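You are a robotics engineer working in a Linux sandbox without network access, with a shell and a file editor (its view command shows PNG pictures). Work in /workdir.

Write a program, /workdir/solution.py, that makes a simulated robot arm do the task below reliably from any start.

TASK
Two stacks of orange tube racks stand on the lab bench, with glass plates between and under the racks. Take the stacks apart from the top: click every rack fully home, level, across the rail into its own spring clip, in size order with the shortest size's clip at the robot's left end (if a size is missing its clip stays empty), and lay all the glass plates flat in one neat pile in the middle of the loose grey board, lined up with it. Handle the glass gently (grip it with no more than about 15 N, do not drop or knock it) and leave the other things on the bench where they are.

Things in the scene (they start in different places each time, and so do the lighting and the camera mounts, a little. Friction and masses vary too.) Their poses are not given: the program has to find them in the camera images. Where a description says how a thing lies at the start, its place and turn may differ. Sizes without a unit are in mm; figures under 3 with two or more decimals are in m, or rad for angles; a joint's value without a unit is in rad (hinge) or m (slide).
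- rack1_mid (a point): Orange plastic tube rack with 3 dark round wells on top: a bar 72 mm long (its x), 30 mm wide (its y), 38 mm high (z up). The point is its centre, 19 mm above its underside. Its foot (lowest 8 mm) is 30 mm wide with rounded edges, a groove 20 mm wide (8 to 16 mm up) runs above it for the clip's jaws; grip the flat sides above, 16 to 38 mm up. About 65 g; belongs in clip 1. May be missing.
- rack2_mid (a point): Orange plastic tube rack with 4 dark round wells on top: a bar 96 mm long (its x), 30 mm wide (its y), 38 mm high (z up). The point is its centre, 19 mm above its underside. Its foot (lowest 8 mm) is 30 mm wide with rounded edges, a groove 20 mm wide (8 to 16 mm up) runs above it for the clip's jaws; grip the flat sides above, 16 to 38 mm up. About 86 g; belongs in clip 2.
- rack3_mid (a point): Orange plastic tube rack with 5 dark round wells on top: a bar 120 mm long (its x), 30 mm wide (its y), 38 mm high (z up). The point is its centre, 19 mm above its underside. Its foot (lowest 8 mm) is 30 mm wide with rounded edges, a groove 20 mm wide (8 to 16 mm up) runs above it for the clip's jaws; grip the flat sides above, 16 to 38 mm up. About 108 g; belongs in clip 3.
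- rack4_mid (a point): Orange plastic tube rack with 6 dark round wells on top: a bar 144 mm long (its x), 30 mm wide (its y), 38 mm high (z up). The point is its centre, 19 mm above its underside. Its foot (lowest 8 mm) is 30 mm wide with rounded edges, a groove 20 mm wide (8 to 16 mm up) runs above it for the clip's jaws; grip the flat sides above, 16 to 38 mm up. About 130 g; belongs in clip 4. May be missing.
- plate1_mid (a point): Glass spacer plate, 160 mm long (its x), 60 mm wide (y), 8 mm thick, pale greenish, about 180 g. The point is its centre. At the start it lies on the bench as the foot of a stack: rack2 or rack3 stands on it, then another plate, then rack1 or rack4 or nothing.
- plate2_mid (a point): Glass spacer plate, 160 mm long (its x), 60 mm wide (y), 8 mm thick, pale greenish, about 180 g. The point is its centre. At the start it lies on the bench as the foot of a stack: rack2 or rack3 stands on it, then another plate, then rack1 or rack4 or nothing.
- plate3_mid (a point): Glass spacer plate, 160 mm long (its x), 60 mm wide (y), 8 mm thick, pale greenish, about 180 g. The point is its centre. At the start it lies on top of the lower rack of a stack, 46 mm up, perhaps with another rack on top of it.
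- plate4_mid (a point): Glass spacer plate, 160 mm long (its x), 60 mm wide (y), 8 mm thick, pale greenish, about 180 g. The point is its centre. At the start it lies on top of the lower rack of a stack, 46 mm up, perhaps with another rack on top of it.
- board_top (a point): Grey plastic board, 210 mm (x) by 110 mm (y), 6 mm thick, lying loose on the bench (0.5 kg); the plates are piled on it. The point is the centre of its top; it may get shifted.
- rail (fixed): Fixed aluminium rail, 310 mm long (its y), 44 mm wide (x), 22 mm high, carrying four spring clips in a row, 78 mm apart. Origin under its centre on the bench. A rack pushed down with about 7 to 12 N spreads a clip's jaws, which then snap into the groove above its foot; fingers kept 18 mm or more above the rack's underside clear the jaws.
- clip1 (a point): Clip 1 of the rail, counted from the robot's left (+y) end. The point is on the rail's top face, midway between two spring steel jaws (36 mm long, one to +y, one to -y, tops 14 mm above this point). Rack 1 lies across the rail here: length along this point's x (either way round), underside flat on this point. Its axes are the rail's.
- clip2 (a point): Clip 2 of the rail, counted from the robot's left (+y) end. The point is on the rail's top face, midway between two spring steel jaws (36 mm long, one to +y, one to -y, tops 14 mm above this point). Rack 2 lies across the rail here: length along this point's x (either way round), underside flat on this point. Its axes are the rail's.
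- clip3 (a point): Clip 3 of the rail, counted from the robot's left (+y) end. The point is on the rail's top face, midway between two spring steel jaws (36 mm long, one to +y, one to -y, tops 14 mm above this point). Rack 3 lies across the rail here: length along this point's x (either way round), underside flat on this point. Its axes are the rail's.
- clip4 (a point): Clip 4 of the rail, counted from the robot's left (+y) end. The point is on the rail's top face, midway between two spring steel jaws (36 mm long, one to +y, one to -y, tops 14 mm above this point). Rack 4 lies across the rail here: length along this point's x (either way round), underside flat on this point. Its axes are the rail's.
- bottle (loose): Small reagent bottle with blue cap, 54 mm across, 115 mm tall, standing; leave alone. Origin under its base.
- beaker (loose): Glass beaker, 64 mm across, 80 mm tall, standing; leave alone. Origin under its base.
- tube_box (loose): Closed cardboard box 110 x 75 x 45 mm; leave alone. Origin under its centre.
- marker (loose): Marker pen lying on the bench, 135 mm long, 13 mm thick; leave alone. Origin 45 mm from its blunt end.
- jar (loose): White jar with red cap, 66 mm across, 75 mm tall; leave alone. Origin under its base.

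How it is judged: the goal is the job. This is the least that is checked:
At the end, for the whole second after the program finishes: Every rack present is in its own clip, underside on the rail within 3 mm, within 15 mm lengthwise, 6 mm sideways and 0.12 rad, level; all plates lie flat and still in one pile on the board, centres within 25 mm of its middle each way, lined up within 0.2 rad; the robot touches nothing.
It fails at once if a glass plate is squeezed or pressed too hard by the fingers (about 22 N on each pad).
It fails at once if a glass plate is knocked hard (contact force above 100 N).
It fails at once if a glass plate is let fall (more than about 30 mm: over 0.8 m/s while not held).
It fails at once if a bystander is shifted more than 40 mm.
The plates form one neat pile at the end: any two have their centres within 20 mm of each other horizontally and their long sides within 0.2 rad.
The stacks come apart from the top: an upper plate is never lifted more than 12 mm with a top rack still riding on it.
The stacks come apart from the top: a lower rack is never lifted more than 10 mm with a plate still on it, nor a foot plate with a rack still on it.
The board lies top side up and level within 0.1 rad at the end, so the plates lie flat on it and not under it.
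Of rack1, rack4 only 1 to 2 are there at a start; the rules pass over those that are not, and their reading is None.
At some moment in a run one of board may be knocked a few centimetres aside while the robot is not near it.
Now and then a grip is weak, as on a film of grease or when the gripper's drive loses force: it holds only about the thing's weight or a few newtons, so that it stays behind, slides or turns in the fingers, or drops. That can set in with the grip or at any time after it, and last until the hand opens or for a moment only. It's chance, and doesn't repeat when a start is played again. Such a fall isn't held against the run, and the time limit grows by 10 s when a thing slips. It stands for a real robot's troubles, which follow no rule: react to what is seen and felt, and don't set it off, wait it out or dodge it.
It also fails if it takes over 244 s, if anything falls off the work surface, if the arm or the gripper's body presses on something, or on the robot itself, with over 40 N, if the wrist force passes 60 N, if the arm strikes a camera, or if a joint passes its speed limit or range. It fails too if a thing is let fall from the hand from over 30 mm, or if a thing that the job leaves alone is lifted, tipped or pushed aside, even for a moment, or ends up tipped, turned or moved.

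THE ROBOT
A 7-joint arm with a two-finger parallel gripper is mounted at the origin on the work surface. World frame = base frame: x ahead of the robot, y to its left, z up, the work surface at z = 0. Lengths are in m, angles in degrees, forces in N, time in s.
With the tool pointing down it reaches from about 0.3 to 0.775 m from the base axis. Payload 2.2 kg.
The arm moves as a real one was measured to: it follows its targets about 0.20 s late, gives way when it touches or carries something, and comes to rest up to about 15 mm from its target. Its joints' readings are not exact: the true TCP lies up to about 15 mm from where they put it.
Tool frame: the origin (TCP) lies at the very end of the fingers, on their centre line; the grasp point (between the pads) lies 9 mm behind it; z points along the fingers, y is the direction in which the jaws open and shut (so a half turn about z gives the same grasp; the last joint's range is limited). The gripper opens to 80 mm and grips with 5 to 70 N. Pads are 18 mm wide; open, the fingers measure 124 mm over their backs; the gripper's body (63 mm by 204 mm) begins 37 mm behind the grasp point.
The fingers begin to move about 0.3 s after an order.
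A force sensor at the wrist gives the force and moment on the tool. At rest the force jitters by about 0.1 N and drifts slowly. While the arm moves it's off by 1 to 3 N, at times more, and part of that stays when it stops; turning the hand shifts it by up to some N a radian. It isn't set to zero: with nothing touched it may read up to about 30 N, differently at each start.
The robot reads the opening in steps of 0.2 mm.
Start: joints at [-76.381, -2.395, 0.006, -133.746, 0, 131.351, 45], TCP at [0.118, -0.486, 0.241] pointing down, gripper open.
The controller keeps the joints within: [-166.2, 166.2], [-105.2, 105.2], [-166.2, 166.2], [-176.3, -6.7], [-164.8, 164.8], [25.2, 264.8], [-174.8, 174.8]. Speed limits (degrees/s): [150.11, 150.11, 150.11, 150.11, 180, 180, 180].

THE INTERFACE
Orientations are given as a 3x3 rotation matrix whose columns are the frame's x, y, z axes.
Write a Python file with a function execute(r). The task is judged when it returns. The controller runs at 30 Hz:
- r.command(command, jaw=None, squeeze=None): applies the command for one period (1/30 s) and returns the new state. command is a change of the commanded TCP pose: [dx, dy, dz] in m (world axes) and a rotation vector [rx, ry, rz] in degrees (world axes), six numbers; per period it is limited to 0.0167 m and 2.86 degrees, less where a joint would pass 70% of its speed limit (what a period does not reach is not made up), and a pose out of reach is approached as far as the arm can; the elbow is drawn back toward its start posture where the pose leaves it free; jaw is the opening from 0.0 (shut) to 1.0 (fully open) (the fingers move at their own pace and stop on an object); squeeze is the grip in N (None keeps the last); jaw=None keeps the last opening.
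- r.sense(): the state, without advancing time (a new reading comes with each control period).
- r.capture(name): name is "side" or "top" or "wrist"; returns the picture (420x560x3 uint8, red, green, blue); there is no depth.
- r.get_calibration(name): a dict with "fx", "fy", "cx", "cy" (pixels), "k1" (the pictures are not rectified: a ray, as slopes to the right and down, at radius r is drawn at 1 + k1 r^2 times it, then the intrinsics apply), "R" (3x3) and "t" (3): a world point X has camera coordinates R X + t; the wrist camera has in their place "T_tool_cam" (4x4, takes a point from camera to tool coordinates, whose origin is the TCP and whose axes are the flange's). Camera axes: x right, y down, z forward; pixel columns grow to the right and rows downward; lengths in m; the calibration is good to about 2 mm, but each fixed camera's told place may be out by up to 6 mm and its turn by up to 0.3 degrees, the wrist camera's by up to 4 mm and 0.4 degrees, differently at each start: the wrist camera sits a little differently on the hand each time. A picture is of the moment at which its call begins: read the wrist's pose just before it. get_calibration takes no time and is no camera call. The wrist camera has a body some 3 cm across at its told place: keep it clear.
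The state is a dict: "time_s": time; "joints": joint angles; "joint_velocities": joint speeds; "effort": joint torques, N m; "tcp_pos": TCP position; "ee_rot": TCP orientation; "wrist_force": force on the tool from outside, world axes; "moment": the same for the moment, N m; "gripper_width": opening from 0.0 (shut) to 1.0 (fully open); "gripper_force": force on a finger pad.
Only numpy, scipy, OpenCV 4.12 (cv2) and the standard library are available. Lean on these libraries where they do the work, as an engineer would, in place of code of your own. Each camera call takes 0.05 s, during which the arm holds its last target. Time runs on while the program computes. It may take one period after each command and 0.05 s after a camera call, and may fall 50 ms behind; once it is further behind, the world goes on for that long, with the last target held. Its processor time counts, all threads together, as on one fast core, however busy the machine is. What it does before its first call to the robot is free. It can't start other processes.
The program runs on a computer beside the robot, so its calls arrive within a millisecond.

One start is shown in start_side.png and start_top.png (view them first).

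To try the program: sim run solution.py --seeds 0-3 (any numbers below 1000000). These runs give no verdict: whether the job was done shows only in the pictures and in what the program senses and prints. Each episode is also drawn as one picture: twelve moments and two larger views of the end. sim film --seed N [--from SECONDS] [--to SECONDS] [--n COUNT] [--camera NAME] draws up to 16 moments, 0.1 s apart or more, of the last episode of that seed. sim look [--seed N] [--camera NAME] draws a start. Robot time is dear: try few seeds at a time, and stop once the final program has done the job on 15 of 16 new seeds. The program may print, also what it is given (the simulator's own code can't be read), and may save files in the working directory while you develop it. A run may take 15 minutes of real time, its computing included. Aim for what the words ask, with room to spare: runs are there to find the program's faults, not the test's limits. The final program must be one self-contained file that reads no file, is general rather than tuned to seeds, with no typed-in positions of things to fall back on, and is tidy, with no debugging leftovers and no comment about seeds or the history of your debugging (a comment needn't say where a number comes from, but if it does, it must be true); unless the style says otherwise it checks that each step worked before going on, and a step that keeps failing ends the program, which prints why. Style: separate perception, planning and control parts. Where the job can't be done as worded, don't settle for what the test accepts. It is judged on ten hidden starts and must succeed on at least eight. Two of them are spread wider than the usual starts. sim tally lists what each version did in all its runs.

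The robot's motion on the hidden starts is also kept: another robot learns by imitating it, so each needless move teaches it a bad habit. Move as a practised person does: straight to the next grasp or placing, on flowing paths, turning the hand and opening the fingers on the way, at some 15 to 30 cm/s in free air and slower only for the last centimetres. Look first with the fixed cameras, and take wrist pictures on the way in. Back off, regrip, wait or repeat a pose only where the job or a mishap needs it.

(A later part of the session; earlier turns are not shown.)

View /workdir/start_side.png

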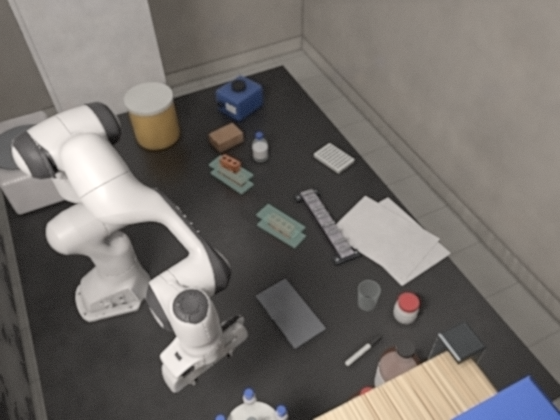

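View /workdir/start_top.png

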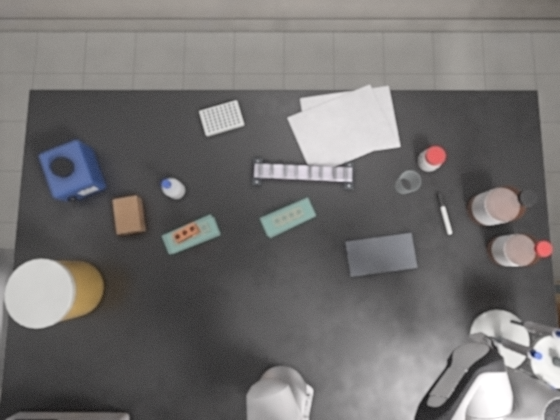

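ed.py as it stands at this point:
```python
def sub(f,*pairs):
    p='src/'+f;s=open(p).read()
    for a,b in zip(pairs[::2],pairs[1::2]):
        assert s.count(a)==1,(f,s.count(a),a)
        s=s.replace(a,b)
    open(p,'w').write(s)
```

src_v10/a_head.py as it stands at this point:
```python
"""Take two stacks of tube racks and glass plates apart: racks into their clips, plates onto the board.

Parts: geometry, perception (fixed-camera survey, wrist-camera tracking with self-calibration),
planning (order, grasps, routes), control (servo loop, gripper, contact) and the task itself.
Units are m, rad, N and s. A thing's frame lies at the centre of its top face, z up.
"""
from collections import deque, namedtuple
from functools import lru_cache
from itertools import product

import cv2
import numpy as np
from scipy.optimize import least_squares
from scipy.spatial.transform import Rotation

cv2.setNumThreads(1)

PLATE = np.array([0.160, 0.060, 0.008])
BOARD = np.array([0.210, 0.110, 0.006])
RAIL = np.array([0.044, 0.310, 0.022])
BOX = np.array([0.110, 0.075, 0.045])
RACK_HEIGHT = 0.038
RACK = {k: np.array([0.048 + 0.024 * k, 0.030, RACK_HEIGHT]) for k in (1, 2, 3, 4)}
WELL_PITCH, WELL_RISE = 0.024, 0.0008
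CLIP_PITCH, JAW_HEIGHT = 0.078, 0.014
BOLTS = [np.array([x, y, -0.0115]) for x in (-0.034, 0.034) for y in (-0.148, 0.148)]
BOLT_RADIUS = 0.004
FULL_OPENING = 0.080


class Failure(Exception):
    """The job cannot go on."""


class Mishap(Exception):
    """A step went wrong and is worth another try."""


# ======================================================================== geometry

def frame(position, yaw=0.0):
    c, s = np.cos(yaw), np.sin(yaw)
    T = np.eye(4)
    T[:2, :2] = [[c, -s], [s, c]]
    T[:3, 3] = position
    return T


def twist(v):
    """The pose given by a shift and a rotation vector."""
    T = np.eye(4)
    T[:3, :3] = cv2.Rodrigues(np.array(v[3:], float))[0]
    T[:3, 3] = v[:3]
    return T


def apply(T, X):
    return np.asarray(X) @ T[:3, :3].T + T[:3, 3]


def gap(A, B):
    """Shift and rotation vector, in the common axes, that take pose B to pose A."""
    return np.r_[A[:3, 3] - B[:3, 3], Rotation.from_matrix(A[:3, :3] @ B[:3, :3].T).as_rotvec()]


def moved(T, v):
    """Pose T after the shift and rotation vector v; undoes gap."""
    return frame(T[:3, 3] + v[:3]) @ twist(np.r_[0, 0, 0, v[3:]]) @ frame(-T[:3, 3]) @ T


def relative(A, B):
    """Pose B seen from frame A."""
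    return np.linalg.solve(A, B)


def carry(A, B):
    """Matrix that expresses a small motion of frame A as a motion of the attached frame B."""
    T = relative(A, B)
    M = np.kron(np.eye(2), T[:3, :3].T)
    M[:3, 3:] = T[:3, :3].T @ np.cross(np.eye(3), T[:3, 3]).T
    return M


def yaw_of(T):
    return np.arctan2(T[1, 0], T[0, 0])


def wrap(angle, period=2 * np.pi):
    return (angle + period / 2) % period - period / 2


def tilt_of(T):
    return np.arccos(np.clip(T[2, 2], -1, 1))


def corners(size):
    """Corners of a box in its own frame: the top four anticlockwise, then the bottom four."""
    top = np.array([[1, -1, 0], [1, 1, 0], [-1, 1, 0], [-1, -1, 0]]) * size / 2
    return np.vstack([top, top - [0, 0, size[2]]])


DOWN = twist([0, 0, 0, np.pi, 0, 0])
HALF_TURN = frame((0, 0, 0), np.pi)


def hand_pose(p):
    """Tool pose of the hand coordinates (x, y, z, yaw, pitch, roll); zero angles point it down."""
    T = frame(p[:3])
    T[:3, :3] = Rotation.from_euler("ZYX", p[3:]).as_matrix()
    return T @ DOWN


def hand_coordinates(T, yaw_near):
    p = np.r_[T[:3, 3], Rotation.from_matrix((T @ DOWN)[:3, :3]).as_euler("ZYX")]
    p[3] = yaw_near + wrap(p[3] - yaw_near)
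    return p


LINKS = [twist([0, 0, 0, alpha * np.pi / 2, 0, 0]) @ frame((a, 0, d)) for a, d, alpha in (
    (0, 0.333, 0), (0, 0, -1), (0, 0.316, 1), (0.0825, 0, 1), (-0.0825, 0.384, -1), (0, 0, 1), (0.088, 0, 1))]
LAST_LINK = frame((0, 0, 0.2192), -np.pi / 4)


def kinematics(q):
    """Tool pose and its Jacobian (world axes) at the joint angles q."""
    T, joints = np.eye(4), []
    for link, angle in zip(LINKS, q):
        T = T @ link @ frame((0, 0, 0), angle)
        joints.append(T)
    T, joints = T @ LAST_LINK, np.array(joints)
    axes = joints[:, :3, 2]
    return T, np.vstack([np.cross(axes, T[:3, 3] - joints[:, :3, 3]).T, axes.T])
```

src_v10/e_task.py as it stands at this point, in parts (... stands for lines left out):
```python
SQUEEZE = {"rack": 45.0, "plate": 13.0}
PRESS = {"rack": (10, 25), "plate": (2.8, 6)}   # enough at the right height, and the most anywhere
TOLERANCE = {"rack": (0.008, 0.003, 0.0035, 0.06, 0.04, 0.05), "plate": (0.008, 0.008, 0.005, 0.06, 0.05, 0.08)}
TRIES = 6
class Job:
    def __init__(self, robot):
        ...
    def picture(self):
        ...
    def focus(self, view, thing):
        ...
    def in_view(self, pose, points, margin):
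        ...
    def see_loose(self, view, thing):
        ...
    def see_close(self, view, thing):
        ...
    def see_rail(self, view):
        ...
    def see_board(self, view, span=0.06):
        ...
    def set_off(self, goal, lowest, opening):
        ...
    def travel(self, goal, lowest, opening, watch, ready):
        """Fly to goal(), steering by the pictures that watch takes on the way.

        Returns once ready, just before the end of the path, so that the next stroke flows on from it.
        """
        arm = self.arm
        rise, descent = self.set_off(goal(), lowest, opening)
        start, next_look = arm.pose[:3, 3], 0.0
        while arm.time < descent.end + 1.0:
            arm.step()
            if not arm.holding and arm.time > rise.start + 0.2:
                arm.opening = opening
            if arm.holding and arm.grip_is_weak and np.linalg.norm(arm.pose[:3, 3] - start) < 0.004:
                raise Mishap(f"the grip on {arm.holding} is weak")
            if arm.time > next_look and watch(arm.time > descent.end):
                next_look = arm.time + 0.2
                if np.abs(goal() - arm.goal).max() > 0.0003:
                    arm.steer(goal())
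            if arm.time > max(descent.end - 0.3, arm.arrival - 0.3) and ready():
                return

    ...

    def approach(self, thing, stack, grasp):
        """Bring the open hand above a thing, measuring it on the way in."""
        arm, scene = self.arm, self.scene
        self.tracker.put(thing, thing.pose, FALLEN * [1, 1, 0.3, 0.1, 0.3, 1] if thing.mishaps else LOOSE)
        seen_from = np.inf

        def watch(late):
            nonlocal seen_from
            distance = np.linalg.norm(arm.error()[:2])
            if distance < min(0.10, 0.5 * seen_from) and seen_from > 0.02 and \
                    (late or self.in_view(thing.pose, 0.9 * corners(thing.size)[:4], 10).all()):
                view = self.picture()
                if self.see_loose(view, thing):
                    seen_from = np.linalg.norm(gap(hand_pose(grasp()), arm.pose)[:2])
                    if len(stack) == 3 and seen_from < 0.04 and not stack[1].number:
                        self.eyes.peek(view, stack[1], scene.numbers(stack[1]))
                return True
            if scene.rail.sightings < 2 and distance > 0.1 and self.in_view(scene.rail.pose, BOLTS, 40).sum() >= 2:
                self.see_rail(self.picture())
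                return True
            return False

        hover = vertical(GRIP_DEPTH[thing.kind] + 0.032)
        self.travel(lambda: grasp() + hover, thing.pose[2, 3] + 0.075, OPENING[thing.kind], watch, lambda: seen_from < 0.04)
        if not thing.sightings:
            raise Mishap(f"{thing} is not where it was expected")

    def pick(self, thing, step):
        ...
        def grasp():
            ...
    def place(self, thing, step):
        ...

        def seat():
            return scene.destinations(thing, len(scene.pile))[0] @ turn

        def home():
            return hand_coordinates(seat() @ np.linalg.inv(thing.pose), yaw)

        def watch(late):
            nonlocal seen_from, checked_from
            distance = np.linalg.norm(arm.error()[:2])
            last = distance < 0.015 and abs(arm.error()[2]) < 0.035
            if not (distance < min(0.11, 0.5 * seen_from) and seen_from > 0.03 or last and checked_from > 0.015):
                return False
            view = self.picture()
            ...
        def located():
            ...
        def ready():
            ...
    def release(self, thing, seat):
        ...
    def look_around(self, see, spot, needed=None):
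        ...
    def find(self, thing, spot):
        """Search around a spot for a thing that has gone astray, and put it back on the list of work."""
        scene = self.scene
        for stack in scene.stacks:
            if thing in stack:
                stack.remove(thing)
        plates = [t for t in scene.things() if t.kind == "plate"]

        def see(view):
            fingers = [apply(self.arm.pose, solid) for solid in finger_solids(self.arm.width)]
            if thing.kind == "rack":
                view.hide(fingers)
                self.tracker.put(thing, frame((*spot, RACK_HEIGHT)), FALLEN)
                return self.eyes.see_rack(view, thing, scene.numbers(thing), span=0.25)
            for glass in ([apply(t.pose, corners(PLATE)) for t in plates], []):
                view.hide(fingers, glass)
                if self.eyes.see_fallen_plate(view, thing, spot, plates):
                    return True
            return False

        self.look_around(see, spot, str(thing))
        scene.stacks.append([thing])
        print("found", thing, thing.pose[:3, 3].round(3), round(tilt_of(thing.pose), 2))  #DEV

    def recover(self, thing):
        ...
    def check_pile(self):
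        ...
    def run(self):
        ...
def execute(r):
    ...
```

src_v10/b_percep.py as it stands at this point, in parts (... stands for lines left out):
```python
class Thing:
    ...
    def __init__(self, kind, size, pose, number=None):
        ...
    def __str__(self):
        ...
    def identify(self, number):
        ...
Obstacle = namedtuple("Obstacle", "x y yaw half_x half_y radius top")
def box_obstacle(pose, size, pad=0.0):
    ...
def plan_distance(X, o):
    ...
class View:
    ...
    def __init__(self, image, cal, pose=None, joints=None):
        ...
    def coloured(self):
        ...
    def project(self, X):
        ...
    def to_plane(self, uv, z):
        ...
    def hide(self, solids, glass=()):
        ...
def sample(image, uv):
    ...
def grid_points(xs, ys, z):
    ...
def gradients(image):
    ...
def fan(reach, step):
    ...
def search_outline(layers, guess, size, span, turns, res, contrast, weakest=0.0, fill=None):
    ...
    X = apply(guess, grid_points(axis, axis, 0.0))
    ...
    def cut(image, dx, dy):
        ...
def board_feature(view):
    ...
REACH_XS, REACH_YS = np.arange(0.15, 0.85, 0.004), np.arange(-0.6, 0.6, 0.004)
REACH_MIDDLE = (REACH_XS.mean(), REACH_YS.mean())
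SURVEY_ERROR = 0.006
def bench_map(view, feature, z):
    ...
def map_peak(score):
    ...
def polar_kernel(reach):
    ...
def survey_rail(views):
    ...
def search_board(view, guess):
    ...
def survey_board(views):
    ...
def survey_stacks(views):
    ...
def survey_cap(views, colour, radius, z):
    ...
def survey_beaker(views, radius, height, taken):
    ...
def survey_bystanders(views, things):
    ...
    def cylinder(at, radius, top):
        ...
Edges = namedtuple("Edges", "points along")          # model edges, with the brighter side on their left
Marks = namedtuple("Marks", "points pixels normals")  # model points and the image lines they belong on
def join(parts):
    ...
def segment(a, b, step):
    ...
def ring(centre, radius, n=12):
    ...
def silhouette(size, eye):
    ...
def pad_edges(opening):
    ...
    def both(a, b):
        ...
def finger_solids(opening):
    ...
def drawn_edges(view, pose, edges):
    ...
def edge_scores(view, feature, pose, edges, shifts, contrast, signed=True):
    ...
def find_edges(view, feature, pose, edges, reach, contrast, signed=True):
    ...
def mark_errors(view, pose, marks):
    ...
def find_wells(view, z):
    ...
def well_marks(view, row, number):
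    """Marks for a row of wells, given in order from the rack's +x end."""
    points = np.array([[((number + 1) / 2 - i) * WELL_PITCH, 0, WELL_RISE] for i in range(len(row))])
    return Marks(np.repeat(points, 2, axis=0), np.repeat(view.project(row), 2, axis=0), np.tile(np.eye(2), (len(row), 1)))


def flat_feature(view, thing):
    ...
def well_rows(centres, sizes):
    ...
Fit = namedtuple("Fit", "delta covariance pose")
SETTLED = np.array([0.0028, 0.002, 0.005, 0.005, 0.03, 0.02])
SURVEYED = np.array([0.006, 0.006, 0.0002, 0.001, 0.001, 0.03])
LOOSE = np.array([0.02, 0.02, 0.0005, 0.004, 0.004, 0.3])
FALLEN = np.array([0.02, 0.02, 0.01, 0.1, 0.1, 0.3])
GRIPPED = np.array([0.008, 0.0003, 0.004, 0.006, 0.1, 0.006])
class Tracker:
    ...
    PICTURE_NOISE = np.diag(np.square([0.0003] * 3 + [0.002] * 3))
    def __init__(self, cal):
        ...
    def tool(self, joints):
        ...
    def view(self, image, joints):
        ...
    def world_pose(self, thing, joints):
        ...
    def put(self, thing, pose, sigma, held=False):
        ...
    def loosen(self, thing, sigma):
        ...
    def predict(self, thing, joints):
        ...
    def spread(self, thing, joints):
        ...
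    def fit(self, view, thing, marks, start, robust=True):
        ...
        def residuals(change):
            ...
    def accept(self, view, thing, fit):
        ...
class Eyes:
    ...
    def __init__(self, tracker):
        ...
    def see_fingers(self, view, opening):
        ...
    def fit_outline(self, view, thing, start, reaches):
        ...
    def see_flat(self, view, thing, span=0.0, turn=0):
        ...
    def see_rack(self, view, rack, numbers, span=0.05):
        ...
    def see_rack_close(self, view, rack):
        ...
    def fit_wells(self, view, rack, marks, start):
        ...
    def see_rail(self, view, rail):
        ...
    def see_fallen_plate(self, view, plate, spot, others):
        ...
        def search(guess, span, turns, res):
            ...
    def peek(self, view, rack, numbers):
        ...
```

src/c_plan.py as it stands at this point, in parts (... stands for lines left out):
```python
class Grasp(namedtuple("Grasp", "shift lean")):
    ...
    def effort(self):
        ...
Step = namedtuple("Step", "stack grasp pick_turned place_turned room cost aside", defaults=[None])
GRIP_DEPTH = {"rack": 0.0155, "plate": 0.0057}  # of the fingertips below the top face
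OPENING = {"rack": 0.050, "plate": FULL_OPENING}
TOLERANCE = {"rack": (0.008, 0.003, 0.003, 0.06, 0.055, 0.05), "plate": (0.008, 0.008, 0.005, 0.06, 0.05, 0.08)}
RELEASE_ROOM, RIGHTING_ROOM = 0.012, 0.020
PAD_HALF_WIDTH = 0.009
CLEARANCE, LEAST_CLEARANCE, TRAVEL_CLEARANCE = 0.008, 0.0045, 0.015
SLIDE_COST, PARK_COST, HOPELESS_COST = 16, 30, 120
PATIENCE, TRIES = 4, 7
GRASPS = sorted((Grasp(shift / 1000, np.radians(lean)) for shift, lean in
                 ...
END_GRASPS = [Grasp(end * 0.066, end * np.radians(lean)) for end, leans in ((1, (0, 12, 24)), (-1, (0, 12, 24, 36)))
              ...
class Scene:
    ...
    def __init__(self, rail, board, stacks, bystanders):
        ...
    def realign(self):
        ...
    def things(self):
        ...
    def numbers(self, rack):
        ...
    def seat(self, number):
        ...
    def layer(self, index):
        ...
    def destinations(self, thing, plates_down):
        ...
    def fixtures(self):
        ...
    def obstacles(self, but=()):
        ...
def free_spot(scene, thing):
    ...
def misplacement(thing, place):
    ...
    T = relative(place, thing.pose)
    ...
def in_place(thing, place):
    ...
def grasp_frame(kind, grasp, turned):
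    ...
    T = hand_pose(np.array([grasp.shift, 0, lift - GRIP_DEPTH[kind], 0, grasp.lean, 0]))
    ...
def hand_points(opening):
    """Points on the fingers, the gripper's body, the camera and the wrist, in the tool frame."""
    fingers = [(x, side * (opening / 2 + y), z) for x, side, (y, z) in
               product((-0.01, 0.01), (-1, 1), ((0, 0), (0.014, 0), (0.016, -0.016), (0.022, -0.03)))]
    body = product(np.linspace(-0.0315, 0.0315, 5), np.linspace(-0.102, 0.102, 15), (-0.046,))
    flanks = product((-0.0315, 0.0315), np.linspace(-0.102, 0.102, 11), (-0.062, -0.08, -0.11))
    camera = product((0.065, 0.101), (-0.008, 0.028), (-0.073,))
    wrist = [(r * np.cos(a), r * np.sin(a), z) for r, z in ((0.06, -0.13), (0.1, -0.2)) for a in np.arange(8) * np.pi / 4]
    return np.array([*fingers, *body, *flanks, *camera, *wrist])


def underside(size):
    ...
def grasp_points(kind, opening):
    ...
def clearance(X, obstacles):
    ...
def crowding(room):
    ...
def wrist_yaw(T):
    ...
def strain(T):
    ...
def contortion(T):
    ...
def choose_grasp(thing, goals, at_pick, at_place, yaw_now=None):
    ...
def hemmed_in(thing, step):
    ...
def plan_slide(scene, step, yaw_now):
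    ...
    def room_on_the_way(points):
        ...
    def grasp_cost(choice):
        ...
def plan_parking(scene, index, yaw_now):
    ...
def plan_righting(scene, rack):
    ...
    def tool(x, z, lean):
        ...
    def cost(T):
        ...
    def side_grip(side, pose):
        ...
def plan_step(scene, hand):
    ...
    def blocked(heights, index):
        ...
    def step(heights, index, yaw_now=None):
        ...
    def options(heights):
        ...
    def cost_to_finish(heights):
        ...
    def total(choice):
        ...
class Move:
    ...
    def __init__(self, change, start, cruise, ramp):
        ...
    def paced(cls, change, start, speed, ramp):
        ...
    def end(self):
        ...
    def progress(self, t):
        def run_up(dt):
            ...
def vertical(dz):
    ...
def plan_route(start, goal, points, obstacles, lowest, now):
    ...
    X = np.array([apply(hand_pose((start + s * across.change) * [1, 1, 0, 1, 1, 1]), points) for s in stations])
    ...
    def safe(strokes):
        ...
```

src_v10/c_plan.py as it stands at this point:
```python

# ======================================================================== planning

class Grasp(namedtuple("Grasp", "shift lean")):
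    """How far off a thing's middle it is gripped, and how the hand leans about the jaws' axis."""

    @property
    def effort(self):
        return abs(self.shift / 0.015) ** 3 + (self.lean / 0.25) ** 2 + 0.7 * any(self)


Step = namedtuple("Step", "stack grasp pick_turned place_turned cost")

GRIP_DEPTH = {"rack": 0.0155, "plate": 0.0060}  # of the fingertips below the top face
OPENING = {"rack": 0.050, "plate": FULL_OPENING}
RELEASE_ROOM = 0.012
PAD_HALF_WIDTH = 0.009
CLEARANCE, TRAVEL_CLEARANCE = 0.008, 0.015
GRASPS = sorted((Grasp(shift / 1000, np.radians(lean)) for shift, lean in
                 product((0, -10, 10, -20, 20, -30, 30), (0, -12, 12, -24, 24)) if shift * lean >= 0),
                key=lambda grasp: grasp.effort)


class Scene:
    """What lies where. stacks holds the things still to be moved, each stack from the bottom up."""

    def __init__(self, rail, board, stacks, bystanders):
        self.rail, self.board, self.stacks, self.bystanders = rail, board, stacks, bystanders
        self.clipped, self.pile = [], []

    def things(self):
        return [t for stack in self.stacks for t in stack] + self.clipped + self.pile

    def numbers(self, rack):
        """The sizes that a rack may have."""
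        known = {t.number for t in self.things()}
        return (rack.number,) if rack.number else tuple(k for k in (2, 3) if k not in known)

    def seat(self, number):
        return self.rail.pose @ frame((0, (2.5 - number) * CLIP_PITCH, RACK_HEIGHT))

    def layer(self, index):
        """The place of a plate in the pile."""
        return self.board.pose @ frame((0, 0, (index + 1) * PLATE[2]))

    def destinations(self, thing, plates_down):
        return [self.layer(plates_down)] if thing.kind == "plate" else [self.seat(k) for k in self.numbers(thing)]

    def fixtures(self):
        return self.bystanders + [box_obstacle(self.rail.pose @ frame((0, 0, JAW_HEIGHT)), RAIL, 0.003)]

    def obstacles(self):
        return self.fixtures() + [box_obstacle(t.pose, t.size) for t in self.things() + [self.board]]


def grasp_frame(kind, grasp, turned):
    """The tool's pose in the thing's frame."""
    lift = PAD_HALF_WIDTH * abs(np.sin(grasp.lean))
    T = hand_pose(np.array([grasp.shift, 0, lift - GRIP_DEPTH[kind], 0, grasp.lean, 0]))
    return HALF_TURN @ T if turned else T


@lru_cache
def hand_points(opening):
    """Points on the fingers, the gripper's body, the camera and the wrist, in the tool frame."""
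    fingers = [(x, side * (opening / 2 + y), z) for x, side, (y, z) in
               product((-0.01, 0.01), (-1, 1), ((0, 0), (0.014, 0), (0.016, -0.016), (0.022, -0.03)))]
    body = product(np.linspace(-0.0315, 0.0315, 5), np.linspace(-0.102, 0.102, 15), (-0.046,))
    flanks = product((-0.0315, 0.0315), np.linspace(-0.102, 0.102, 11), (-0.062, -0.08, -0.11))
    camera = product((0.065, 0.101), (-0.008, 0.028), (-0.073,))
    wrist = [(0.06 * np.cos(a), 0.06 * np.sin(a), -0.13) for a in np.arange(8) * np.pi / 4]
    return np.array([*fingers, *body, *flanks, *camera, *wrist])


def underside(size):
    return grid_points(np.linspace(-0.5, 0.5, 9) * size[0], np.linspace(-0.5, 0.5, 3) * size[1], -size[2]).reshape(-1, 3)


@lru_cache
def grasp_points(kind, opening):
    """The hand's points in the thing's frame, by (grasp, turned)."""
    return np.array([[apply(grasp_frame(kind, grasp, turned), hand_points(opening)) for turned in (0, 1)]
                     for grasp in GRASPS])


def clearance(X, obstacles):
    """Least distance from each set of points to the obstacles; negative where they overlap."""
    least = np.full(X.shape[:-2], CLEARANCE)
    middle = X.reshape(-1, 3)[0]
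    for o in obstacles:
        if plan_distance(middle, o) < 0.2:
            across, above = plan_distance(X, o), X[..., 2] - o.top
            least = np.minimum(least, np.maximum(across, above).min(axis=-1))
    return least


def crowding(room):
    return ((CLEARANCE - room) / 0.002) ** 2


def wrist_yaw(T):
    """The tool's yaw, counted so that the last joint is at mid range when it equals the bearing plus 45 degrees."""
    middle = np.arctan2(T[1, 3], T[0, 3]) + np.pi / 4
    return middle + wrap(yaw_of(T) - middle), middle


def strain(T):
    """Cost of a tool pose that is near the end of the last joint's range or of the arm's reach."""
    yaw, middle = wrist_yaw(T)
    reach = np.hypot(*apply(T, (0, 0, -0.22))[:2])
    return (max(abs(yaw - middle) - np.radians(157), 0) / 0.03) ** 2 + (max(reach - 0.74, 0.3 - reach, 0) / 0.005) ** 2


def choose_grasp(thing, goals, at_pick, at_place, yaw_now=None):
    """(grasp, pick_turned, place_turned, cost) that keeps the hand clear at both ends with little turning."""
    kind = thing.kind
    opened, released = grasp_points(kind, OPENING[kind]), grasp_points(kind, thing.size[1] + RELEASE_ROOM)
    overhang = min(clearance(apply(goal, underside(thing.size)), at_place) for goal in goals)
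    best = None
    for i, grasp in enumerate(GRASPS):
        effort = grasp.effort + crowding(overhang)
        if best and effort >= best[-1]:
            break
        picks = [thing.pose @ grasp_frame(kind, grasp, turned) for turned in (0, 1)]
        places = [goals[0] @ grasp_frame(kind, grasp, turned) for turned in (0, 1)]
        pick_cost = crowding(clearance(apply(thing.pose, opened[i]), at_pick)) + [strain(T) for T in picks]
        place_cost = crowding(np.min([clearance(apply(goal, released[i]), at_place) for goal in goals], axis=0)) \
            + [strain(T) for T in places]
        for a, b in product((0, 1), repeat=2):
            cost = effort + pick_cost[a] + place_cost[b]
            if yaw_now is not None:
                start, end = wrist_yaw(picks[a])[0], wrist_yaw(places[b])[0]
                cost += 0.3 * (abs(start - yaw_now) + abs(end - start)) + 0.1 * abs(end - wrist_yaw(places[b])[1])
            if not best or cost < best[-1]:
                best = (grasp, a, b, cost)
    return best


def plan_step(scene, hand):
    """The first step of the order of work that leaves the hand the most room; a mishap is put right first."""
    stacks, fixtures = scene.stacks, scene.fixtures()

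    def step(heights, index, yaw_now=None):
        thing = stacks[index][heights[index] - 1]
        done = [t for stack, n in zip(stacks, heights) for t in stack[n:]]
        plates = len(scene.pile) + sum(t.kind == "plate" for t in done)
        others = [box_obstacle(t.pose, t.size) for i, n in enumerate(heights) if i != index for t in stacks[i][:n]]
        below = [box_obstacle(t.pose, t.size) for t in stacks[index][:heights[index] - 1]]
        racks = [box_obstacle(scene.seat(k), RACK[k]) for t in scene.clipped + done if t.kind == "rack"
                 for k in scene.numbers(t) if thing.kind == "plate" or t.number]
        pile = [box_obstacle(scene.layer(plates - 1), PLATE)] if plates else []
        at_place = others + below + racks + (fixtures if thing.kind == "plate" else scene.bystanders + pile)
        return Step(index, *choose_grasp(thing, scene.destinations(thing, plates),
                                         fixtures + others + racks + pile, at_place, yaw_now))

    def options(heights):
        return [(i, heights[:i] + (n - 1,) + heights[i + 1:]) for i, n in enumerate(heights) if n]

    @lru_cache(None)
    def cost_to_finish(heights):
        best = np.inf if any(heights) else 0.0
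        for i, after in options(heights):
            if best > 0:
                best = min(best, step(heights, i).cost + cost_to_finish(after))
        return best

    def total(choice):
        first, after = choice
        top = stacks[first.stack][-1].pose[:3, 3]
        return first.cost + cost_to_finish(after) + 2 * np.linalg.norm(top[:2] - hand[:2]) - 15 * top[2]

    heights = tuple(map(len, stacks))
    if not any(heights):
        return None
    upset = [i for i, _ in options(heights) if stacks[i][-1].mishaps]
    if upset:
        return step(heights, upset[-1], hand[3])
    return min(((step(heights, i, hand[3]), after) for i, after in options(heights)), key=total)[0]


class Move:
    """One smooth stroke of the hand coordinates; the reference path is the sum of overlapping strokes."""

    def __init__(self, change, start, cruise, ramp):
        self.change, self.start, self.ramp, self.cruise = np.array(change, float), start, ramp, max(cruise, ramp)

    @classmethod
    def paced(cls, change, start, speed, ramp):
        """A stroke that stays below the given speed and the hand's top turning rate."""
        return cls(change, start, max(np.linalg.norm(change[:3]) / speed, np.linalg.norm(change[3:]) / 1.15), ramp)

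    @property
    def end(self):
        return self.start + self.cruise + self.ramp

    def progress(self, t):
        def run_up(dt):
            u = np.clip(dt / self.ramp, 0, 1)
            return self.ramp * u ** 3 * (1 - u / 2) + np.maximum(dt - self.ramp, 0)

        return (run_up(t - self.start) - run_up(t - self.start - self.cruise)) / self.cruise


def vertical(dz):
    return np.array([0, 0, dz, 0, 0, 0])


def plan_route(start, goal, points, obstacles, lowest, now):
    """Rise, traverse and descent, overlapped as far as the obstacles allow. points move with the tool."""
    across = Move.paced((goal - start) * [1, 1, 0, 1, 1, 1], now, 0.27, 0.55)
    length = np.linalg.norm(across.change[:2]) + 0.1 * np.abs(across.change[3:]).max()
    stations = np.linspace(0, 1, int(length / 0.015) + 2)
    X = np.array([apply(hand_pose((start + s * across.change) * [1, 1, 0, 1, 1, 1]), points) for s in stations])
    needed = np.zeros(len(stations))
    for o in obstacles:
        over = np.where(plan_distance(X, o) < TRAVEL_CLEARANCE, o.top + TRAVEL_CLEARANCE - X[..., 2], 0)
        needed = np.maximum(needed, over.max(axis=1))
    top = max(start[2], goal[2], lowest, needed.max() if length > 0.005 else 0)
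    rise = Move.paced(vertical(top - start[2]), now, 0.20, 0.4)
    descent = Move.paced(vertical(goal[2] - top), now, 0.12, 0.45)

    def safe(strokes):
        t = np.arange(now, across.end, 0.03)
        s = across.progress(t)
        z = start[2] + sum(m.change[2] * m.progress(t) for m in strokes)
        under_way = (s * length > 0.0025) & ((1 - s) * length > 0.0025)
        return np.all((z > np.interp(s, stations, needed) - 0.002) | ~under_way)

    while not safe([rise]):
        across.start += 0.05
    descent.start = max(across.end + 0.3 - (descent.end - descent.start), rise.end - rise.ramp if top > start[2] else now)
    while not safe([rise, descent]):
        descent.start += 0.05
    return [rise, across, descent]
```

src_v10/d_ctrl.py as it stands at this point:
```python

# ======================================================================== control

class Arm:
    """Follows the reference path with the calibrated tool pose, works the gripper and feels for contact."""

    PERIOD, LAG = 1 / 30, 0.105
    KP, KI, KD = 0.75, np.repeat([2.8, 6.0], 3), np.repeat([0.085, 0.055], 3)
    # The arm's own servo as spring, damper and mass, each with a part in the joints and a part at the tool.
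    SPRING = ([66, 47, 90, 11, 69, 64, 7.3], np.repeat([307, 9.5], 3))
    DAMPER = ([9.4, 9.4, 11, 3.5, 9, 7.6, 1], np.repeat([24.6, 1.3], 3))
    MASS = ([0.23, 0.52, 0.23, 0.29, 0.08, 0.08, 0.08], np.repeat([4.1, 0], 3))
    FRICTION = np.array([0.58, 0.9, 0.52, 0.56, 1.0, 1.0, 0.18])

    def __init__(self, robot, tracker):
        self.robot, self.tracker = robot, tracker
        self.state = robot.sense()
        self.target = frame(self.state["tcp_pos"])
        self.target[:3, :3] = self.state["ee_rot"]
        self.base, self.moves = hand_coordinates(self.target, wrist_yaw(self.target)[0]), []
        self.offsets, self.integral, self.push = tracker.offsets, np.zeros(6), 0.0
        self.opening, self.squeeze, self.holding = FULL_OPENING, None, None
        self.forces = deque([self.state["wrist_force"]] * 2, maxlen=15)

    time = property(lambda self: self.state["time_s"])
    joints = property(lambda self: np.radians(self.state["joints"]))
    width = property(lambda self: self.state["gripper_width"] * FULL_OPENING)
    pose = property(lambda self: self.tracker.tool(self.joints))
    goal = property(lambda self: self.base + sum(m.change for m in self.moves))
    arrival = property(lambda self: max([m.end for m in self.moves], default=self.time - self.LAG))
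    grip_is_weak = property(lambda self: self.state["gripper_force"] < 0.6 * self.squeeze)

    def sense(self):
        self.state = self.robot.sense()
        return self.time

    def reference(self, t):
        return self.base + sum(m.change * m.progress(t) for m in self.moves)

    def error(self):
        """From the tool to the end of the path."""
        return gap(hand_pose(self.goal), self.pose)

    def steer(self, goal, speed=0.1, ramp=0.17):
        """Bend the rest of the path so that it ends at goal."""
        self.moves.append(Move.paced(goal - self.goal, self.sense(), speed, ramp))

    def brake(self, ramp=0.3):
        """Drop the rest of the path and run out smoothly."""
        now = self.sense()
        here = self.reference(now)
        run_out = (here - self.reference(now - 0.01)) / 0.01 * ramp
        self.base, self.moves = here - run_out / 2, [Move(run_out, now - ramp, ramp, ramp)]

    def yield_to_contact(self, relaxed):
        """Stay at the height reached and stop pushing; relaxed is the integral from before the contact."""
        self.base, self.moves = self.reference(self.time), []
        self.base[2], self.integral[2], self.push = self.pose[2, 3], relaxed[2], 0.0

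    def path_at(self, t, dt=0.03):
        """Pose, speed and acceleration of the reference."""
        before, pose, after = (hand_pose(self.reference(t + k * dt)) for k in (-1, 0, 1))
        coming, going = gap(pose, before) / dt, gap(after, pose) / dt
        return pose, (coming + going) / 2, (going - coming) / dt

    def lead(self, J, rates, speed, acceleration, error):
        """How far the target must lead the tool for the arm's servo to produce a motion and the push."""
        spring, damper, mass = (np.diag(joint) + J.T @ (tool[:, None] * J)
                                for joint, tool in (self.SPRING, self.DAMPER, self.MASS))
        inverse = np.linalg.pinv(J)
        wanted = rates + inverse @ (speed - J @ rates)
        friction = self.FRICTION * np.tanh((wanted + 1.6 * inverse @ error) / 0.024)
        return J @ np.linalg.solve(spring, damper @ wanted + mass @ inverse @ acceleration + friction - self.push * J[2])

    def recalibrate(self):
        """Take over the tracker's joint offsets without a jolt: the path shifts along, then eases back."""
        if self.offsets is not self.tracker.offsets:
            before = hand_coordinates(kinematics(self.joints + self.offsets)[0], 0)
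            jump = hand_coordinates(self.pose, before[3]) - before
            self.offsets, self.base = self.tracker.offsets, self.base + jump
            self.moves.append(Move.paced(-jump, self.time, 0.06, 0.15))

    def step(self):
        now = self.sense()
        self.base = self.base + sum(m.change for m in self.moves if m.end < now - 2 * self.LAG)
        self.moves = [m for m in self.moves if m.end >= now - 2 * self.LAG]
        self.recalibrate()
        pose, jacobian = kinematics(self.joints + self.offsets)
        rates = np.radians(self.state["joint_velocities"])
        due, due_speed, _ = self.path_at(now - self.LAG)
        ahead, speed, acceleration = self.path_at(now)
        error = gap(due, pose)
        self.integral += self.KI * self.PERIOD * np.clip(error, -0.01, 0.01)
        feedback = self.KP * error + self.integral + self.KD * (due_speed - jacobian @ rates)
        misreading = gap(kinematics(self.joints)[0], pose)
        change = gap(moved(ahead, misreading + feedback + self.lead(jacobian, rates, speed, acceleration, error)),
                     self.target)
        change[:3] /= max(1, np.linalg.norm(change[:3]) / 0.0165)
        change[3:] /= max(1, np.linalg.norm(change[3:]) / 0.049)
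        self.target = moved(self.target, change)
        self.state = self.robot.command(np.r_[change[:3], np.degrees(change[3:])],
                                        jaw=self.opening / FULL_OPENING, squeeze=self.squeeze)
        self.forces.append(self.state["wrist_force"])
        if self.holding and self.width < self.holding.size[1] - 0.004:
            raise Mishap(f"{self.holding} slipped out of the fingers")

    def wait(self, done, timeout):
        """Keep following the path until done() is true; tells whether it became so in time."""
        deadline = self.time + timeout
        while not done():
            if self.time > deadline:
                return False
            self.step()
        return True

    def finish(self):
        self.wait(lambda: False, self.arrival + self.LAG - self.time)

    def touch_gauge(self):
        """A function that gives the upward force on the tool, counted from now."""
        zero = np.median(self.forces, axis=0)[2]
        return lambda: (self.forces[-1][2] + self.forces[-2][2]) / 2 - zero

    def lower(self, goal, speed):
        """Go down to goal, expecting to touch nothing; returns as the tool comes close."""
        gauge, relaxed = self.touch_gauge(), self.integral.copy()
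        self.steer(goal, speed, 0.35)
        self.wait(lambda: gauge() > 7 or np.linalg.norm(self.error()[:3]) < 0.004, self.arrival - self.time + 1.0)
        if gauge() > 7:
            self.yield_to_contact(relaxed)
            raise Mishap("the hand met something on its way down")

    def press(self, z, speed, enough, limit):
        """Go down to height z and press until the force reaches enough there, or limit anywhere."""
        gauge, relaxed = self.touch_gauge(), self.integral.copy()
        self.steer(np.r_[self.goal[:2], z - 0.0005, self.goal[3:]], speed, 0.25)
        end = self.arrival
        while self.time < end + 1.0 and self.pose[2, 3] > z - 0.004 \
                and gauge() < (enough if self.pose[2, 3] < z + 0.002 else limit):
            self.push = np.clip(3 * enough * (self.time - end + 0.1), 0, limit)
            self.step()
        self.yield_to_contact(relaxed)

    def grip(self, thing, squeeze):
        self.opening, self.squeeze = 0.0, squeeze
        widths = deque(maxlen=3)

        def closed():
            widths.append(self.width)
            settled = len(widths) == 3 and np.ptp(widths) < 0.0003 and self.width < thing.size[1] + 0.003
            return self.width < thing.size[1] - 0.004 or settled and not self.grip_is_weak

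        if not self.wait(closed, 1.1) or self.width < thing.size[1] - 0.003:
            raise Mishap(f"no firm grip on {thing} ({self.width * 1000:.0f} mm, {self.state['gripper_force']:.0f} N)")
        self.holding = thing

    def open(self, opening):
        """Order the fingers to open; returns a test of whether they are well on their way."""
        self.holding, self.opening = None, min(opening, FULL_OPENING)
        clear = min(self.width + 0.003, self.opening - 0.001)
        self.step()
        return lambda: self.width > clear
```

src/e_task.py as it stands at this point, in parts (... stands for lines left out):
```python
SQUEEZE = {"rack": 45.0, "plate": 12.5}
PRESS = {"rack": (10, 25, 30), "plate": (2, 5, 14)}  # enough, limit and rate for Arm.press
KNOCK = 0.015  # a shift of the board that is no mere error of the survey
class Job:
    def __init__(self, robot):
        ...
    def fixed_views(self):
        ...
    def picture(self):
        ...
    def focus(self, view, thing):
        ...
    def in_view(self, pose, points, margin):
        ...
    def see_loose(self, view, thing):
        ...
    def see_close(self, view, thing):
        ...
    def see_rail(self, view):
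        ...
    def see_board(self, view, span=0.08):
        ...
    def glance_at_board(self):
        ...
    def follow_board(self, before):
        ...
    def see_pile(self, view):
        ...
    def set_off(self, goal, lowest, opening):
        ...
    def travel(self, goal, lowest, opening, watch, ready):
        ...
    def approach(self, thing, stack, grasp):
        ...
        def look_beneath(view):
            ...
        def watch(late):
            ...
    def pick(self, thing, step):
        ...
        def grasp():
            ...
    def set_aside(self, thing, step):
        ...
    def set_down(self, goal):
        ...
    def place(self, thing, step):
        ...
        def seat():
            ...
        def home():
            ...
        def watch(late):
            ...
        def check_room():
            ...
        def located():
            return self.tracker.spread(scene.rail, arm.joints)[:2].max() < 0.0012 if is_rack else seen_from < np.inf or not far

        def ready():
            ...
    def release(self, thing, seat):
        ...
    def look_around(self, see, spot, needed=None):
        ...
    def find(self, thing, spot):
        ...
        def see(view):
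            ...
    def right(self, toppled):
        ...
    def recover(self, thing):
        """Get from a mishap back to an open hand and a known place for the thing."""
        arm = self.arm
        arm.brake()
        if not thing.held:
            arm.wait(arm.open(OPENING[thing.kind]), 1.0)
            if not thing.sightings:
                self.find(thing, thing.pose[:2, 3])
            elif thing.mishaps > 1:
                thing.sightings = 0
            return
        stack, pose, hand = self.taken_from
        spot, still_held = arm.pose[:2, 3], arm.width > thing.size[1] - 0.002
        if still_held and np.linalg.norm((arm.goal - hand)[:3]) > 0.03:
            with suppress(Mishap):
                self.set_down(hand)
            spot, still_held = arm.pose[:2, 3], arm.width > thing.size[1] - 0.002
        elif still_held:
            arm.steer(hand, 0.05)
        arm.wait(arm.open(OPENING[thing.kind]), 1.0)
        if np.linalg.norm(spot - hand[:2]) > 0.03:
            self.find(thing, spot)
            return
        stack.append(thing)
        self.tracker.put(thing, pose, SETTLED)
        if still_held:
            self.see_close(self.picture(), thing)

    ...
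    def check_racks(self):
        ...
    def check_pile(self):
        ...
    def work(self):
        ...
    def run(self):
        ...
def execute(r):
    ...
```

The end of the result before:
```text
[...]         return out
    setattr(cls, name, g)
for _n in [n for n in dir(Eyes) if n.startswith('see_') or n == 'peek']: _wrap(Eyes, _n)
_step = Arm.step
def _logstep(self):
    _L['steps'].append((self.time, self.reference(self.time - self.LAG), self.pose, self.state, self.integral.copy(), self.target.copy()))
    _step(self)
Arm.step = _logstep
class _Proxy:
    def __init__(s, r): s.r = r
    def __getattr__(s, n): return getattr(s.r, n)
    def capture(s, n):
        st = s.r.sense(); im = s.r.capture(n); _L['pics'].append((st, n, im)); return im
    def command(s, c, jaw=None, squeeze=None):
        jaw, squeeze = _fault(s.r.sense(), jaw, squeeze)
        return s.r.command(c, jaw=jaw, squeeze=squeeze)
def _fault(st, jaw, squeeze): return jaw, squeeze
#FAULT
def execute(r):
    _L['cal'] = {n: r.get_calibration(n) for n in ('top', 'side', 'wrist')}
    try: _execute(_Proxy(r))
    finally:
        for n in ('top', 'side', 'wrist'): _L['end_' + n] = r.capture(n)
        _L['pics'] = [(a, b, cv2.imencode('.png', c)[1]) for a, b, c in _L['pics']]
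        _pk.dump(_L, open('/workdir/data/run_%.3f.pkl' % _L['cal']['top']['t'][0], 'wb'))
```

```bash
cd /workdir && sed -n 886,945p solution.py; awk 'length>120{print FILENAME": "FNR": "length}' src/[a-e]_*.py; python -m pyflakes solution.py 2>&1 | head; python - <<'E'
import re,collections
s=open('solution.py').read()
w=collections.Counter(re.findall(r'[A-Za-z_]\w*',s))
import ast
t=ast.parse(s)
names=set()
for n in ast.walk(t):
    if isinstance(n,(ast.FunctionDef,ast.ClassDef)): names.add(n.name)
    if isinstance(n,ast.Name): names.add(n.id)
    if isinstance(n,ast.Attribute) and isinstance(n.ctx,ast.Store): names.add(n.attr)
    if isinstance(n,ast.alias): names.add(n.asname or n.name)
print([n for n in names if w[n]==1])
for f in ast.walk(t):
    if isinstance(f,ast.FunctionDef):
        st={n.id for n in ast.walk(f) if isinstance(n,ast.Name) and isinstance(n.ctx,ast.Store)}|{a.arg for a in f.args.args}
        ld={n.id for n in ast.walk(f) if isinstance(n,ast.Name) and isinstance(n.ctx,ast.Load)}
        u=st-ld-{'_','self'}
        if u: print(f.name,u)
E
```

```text
    def realign(self):
        """Give what only the fixed cameras have seen the correction that the wrist camera found for the rail."""
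        shift = self.rail.pose[:3, 3] * [1, 1, 0] - self.anchor
        self.anchor = self.anchor + shift
        self.bystanders = [o._replace(x=o.x + shift[0], y=o.y + shift[1]) for o in self.bystanders]
        for thing in self.things():
            if not thing.sightings:
                thing.pose = frame(shift) @ thing.pose

    def things(self):
        return [t for stack in self.stacks for t in stack] + self.clipped + self.pile

    def numbers(self, rack):
        """The sizes that a rack may have."""
        known = {t.number for t in self.things()}
        return (rack.number,) if rack.number else tuple(k for k in (2, 3) if k not in known)

    def seat(self, number):
        return self.rail.pose @ frame((0, (2.5 - number) * CLIP_PITCH, RACK_HEIGHT))

    def layer(self, index):
        """The place of a plate in the pile."""
        return self.board.pose @ frame((*self.pile_offset, (index + 1) * PLATE[2]))

    def destinations(self, thing, plates_down):
        return [self.layer(plates_down)] if thing.kind == "plate" else [self.seat(k) for k in self.numbers(thing)]

    def fixtures(self):
        return self.bystanders + [box_obstacle(self.rail.pose @ frame((0, 0, JAW_HEIGHT)), RAIL, 0.003)]

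    def obstacles(self, but=()):
        return self.fixtures() + [box_obstacle(t.pose, t.size) for t in self.things() + [self.board] if t not in but]


def free_spot(scene, thing):
    """The bench point nearest to a thing that has plenty of room around it."""
    spots = BENCH[::5, ::5].reshape(-1, 3)
    spots = spots[(np.abs(np.linalg.norm(spots, axis=1) - 0.5) < 0.12) & (np.abs(spots[:, 1]) < spots[:, 0])]
    obstacles = scene.obstacles(but=[thing]) + [box_obstacle(scene.seat(k), RACK[k]) for k in RACK]
    room = np.min([plan_distance(spots, o) for o in obstacles], axis=0)
    return spots[np.argmax(np.minimum(room, 0.15) - 0.05 * np.linalg.norm(spots - thing.pose[:3, 3], axis=1))]


def misplacement(thing, place):
    """A thing's shift and turn from a place, in that place's axes; it may lie either way round."""
    T = relative(place, thing.pose)
    return gap(T @ HALF_TURN if T[0, 0] < 0 else T, np.eye(4))


def in_place(thing, place):
    return np.all(np.abs(misplacement(thing, place)) < TOLERANCE[thing.kind])


def grasp_frame(kind, grasp, turned):
    """The tool's pose in the thing's frame."""
    lift = PAD_HALF_WIDTH * abs(np.sin(grasp.lean))
    T = hand_pose(np.array([grasp.shift, 0, lift - GRIP_DEPTH[kind], 0, grasp.lean, 0]))
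    return TURNS[turned] @ T


src/b_percep.py: 401: 122
src/c_plan.py: 108: 122
src/c_plan.py: 113: 121
src/c_plan.py: 389: 122
src/d_ctrl.py: 75: 121
src/e_task.py: 177: 124
src/e_task.py: 265: 127
src/e_task.py: 277: 136
src/e_task.py: 301: 122
['tilt_of', 'bool', 'type', 'slice', 'classmethod', 'execute', '__str__', 'str', 'map']
watch {'late'}
```

```bash
cd /workdir && python - <<'E'
from ed import sub
sub('a_head.py','''def tilt_of(T):
    return np.arccos(np.clip(T[2, 2], -1, 1))


''','')
sub('e_task.py','round(tilt_of(thing.pose), 2)','round(np.arccos(min(thing.pose[2, 2], 1)), 2)')
sub('b_percep.py','''    return Marks(np.repeat(points, 2, axis=0), np.repeat(view.project(row), 2, axis=0), np.tile(np.eye(2), (len(row), 1)))''',
'''    pixels, both_axes = view.project(row), np.tile(np.eye(2), (len(row), 1))
    return Marks(np.repeat(points, 2, axis=0), np.repeat(pixels, 2, axis=0), both_axes)''')
sub('c_plan.py','''    wrist = [(r * np.cos(a), r * np.sin(a), z) for r, z in ((0.06, -0.13), (0.1, -0.2)) for a in np.arange(8) * np.pi / 4]''',
'''    wrist = [(r * np.cos(a), r * np.sin(a), z) for r, z in ((0.06, -0.13), (0.1, -0.2))
             for a in np.arange(8) * np.pi / 4]''',
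'''    return grid_points(np.linspace(-0.5, 0.5, 9) * size[0], np.linspace(-0.5, 0.5, 3) * size[1], -size[2]).reshape(-1, 3)''',
'''    return (grid_points(np.linspace(-0.5, 0.5, 9), np.linspace(-0.5, 0.5, 3), -1.0) * size).reshape(-1, 3)''',
'''    descent.start = max(across.end + 0.3 - (descent.end - descent.start), rise.end - rise.ramp if top > start[2] else now)''',
'''    earliest = rise.end - rise.ramp if top > start[2] else now
    descent.start = max(across.end + 0.3 - descent.cruise - descent.ramp, earliest)''')
sub('d_ctrl.py','''        return J @ np.linalg.solve(spring, damper @ wanted + mass @ inverse @ acceleration + friction - self.push * J[2])''',
'''        torque = damper @ wanted + mass @ inverse @ acceleration + friction - self.push * J[2]
        return J @ np.linalg.solve(spring, torque)''')
sub('e_task.py','''        self.travel(lambda: grasp() + hover, thing.pose[2, 3] + 0.075, OPENING[thing.kind], watch, lambda: seen_from < 0.04)''',
'''        self.travel(lambda: grasp() + hover, thing.pose[2, 3] + 0.075, OPENING[thing.kind], watch,
                    lambda: seen_from < 0.04)''',
'''            return self.tracker.spread(scene.rail, arm.joints)[:2].max() < 0.0012 if is_rack else seen_from < np.inf or not far''',
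'''            if is_rack:
                return self.tracker.spread(scene.rail, arm.joints)[:2].max() < 0.0012
            return seen_from < np.inf or not far''',
'''        def watch(late):
            nonlocal seen_from, checks_left''','''        def watch(_late):
            nonlocal seen_from, checks_left''',
'''        elif still_held:
            arm.steer(hand, 0.05)
''','''        elif still_held:
            arm.steer(hand, 0.05)
            with suppress(Mishap):
                arm.wait(lambda: arm.time > arm.arrival - 0.15, 1.0)
''',
'''        """Fly to goal(), steering by the pictures that watch takes on the way.

''','''        """Fly to goal(), steering by the pictures that watch takes on the way.

        watch is told whether the path has run out, and tells whether it took a picture.
''')
E
tail -3 src/b_percep.py | cat -A | cut -c1-60; head -3 src/c_plan.py | cat -A|cut -c1-60; for f in a_head b_percep c_plan d_ctrl; do echo $f; tail -2 src/$f.py | cat -A | cut -c1-50; done; head -2 src/b_percep.py src/d_ctrl.py src/e_task.py | cat -A | cut -c1-50
```

```text
            rack.pose = fits[best][1]$
            if all(fits[k][0] < 0.7 * fits[best][0] for k in
                rack.identify(best)$
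$
# ==========================================================
$
a_head
    return T, np.vstack([np.cross(axes, T[:3, 3] -
$
b_percep
            if all(fits[k][0] < 0.7 * fits[best][0
                rack.identify(best)$
c_plan
    return [rise, across, descent]$
$
d_ctrl
        return lambda: self.width > clear$
$
==> src/b_percep.py <==$
$
# ================================================
$
==> src/d_ctrl.py <==$
$
# ================================================
$
==> src/e_task.py <==$
$
# ================================================
```

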